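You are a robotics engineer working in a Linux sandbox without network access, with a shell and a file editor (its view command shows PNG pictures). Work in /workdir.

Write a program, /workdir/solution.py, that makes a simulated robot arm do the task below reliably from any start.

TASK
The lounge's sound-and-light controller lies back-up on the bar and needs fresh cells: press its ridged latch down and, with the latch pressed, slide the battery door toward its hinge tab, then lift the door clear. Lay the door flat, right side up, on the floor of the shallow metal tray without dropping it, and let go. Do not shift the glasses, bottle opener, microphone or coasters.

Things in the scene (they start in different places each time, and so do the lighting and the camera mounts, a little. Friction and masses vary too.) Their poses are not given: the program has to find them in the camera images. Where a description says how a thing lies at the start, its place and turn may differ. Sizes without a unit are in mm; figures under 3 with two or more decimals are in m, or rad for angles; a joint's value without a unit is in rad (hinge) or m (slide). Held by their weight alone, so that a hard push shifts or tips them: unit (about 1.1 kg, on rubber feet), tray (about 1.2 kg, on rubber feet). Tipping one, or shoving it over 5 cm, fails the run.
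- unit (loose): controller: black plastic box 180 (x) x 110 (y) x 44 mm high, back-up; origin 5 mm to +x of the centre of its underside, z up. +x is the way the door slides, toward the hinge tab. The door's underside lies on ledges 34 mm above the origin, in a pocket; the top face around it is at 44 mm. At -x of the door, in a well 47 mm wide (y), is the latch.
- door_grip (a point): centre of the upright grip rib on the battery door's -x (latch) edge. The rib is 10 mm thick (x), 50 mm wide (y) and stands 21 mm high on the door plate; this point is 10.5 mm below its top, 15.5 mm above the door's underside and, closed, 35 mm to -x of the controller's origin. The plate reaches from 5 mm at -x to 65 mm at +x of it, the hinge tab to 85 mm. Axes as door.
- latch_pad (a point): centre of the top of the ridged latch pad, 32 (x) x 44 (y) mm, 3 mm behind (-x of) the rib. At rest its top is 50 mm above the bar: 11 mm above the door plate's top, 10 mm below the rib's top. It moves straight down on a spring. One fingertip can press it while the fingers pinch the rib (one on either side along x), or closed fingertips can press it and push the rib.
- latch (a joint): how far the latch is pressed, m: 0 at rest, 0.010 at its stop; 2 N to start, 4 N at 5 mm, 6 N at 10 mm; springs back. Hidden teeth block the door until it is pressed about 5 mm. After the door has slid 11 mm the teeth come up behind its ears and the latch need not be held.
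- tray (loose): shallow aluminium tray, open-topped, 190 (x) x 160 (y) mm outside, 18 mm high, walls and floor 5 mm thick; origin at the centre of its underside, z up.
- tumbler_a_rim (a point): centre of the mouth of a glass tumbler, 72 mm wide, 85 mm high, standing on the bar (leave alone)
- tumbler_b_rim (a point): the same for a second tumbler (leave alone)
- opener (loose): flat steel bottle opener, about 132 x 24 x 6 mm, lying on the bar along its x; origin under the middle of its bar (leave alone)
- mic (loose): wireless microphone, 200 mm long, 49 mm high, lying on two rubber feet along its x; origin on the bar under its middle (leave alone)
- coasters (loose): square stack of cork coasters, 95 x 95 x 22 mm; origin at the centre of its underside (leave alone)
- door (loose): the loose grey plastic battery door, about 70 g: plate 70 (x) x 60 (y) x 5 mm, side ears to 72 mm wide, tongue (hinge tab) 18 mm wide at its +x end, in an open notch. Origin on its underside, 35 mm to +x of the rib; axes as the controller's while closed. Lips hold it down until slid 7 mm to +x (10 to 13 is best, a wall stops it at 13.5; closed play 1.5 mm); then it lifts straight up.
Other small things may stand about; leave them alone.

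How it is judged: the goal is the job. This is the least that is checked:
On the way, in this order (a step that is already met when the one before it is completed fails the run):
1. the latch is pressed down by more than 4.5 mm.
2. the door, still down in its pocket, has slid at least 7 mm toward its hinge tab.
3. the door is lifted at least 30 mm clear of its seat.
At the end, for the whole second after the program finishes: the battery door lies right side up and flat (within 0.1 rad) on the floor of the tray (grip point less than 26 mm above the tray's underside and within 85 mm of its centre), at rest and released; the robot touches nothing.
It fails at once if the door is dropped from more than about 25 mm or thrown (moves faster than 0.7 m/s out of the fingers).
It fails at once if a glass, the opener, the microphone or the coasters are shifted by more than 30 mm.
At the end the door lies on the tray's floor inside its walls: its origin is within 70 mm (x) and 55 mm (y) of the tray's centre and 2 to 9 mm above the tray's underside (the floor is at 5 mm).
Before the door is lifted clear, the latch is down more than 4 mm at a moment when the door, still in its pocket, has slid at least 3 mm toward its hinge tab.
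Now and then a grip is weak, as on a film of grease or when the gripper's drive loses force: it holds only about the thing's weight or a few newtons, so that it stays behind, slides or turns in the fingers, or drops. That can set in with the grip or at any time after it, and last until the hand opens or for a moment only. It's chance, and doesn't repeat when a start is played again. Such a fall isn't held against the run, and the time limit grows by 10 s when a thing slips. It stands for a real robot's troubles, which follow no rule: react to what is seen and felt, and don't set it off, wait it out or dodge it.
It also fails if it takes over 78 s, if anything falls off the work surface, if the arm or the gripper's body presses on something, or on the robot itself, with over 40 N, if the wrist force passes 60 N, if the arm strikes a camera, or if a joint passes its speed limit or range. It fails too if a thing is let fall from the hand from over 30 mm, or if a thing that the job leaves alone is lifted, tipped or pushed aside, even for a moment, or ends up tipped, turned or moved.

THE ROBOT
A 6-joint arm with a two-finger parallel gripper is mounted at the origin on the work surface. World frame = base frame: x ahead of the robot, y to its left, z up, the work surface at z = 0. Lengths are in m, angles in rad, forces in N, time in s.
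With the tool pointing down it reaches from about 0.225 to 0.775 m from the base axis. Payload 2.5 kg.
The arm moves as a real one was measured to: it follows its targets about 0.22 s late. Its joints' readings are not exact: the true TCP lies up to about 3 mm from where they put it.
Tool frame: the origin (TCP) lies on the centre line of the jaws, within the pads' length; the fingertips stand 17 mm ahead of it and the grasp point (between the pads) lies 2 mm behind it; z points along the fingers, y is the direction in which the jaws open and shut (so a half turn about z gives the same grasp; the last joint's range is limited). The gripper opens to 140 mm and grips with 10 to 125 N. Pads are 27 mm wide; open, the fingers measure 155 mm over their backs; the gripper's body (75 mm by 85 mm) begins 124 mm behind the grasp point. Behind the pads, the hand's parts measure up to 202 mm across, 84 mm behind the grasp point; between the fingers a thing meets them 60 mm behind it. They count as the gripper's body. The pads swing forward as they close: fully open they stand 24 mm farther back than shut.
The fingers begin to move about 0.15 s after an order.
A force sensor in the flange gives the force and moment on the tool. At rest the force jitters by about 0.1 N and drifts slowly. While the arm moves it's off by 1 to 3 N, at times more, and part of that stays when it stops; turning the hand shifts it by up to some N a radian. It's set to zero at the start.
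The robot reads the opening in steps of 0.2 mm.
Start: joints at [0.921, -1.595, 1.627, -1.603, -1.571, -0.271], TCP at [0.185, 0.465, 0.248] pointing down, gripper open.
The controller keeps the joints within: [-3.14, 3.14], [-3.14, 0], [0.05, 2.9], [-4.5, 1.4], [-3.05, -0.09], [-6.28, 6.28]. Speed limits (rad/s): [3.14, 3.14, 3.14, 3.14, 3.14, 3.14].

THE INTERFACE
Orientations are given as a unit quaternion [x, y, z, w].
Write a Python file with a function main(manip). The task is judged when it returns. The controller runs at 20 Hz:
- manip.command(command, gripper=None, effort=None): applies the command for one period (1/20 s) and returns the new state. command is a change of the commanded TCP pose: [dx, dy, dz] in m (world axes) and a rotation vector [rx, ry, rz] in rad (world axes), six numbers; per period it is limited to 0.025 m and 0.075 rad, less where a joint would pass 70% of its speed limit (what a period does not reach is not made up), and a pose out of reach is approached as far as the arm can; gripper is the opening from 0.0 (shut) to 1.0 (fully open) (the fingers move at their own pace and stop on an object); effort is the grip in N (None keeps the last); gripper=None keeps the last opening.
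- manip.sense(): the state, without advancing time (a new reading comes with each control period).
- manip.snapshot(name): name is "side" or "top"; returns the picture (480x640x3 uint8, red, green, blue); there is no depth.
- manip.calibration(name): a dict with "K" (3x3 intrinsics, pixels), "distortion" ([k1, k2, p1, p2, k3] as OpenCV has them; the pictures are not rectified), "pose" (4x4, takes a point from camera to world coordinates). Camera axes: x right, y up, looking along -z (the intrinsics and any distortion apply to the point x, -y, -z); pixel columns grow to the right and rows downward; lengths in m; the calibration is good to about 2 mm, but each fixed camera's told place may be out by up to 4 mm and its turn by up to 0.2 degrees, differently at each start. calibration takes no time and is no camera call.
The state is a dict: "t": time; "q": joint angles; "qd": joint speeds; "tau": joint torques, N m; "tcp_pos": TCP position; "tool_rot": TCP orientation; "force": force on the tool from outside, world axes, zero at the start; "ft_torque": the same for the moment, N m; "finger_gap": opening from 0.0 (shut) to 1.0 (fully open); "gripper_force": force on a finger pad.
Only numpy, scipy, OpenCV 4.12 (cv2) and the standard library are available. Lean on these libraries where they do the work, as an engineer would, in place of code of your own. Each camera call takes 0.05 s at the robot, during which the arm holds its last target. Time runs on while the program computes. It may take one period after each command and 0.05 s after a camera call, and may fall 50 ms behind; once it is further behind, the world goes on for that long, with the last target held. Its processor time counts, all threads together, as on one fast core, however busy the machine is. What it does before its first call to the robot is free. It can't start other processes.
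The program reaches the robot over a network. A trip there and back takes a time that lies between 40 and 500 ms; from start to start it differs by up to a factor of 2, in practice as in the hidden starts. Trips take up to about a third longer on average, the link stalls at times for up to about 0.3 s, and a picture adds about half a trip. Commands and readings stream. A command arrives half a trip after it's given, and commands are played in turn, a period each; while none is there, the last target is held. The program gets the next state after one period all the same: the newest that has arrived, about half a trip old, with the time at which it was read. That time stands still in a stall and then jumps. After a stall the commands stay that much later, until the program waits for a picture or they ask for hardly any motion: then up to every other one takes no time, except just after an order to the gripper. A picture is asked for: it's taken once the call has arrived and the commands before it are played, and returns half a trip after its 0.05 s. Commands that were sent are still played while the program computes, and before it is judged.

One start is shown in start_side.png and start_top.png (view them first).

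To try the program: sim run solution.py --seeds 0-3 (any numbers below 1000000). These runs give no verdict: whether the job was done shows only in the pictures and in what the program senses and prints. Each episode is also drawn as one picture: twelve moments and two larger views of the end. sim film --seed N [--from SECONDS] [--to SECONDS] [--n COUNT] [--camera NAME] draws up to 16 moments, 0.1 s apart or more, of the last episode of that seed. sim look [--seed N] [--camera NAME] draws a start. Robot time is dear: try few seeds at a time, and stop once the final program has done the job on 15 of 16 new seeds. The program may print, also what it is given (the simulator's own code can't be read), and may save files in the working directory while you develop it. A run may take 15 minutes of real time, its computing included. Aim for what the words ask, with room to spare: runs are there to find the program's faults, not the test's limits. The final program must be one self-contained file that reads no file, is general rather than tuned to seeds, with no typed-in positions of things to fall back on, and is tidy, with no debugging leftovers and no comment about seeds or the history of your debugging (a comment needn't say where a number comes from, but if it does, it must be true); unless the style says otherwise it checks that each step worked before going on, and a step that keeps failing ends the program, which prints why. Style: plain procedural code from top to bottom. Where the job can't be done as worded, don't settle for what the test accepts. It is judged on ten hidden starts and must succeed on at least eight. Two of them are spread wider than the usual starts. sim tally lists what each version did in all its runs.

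View /workdir/start_side.png

View /workdir/start_top.png

```bash
cd /workdir; ls -la; sim --help; sim run --help; sim look --help; sim film --help; nproc; python3 -V
```

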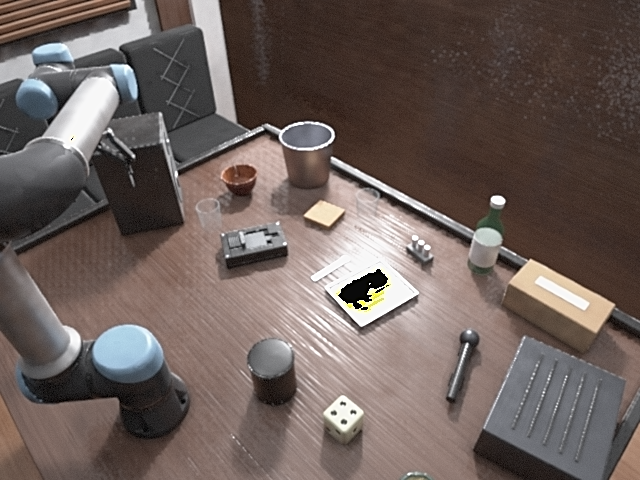

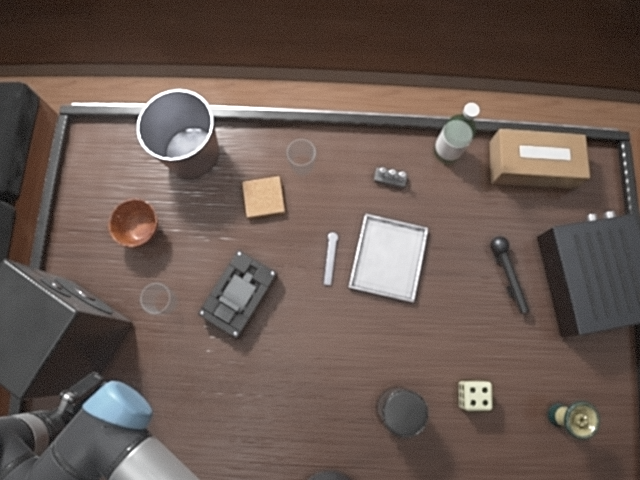

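```text
total 924
drwxr-xr-x  3 agent agent   4096 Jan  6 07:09 .
drwxr-xr-x 23 root  root    4096 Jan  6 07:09 ..
drwxr-xr-x  2 agent agent   4096 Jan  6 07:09 pics
-rw-r--r--  1 agent agent 490756 Jan  1  1970 start_side.png
-rw-r--r--  1 agent agent 440917 Jan  1  1970 start_top.png
usage: sim [-h] {run,look,film,tally} ...

positional arguments:
  {run,look,film,tally}

options:
  -h, --help            show this help message and exit
usage: sim run [-h] [--seeds SEEDS] [--film] program

positional arguments:
  program

options:
  -h, --help     show this help message and exit
  --seeds SEEDS
  --film
usage: sim look [-h] [--seed SEED] [--camera CAMERA]

options:
  -h, --help       show this help message and exit
  --seed SEED
  --camera CAMERA
usage: sim film [-h] [--seed SEED] [--from START] [--to STOP] [--n N]
                [--camera CAMERA]

options:
  -h, --help       show this help message and exit
  --seed SEED
  --from START
  --to STOP
  --n N
  --camera CAMERA
4
Python 3.13.15
```

```bash
cd /workdir; for s in 0 1 2; do sim look --seed $s; done; ls -la pics; sim tally; python3 -c "import cv2,scipy,numpy;print(cv2.__version__,scipy.__version__,numpy.__version__)"; python3 -c "import matplotlib"
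```

```text
picture: /workdir/pics/look_1.png
picture: /workdir/pics/look_2.png
picture: /workdir/pics/look_3.png
total 1340
drwxr-xr-x 2 agent agent   4096 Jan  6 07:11 .
drwxr-xr-x 3 agent agent   4096 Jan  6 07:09 ..
-rw-r--r-- 1 agent agent 447817 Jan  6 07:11 look_1.png
-rw-r--r-- 1 agent agent 454092 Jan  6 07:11 look_2.png
-rw-r--r-- 1 agent agent 455749 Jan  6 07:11 look_3.png
no runs yet
4.12.0 1.16.1 2.3.5
Traceback (most recent call last):
  File "<string>", line 1, in <module>
    import matplotlib
ModuleNotFoundError: No module named 'matplotlib'
```

```bash
cd /workdir; mkdir -p d; for s in $(seq 0 15); do for c in top side; do f=$(sim look --seed $s --camera $c | awk '{print $2}'); cp $f d/look_${s}_$c.png; done; done; python3 -c "
import cv2,numpy as np
for c in ['top','side']:
  im=[cv2.imread(f'd/look_{s}_{c}.png') for s in range(16)]
  print(im[0].shape)
  cv2.imwrite(f'd/m_{c}.png',np.vstack([np.hstack(im[i*3:i*3+3]) for i in range(3)]))
"
```

View /workdir/d/m_top.png

View /workdir/d/m_side.png

```text
(480, 640, 3)
(480, 640, 3)
```

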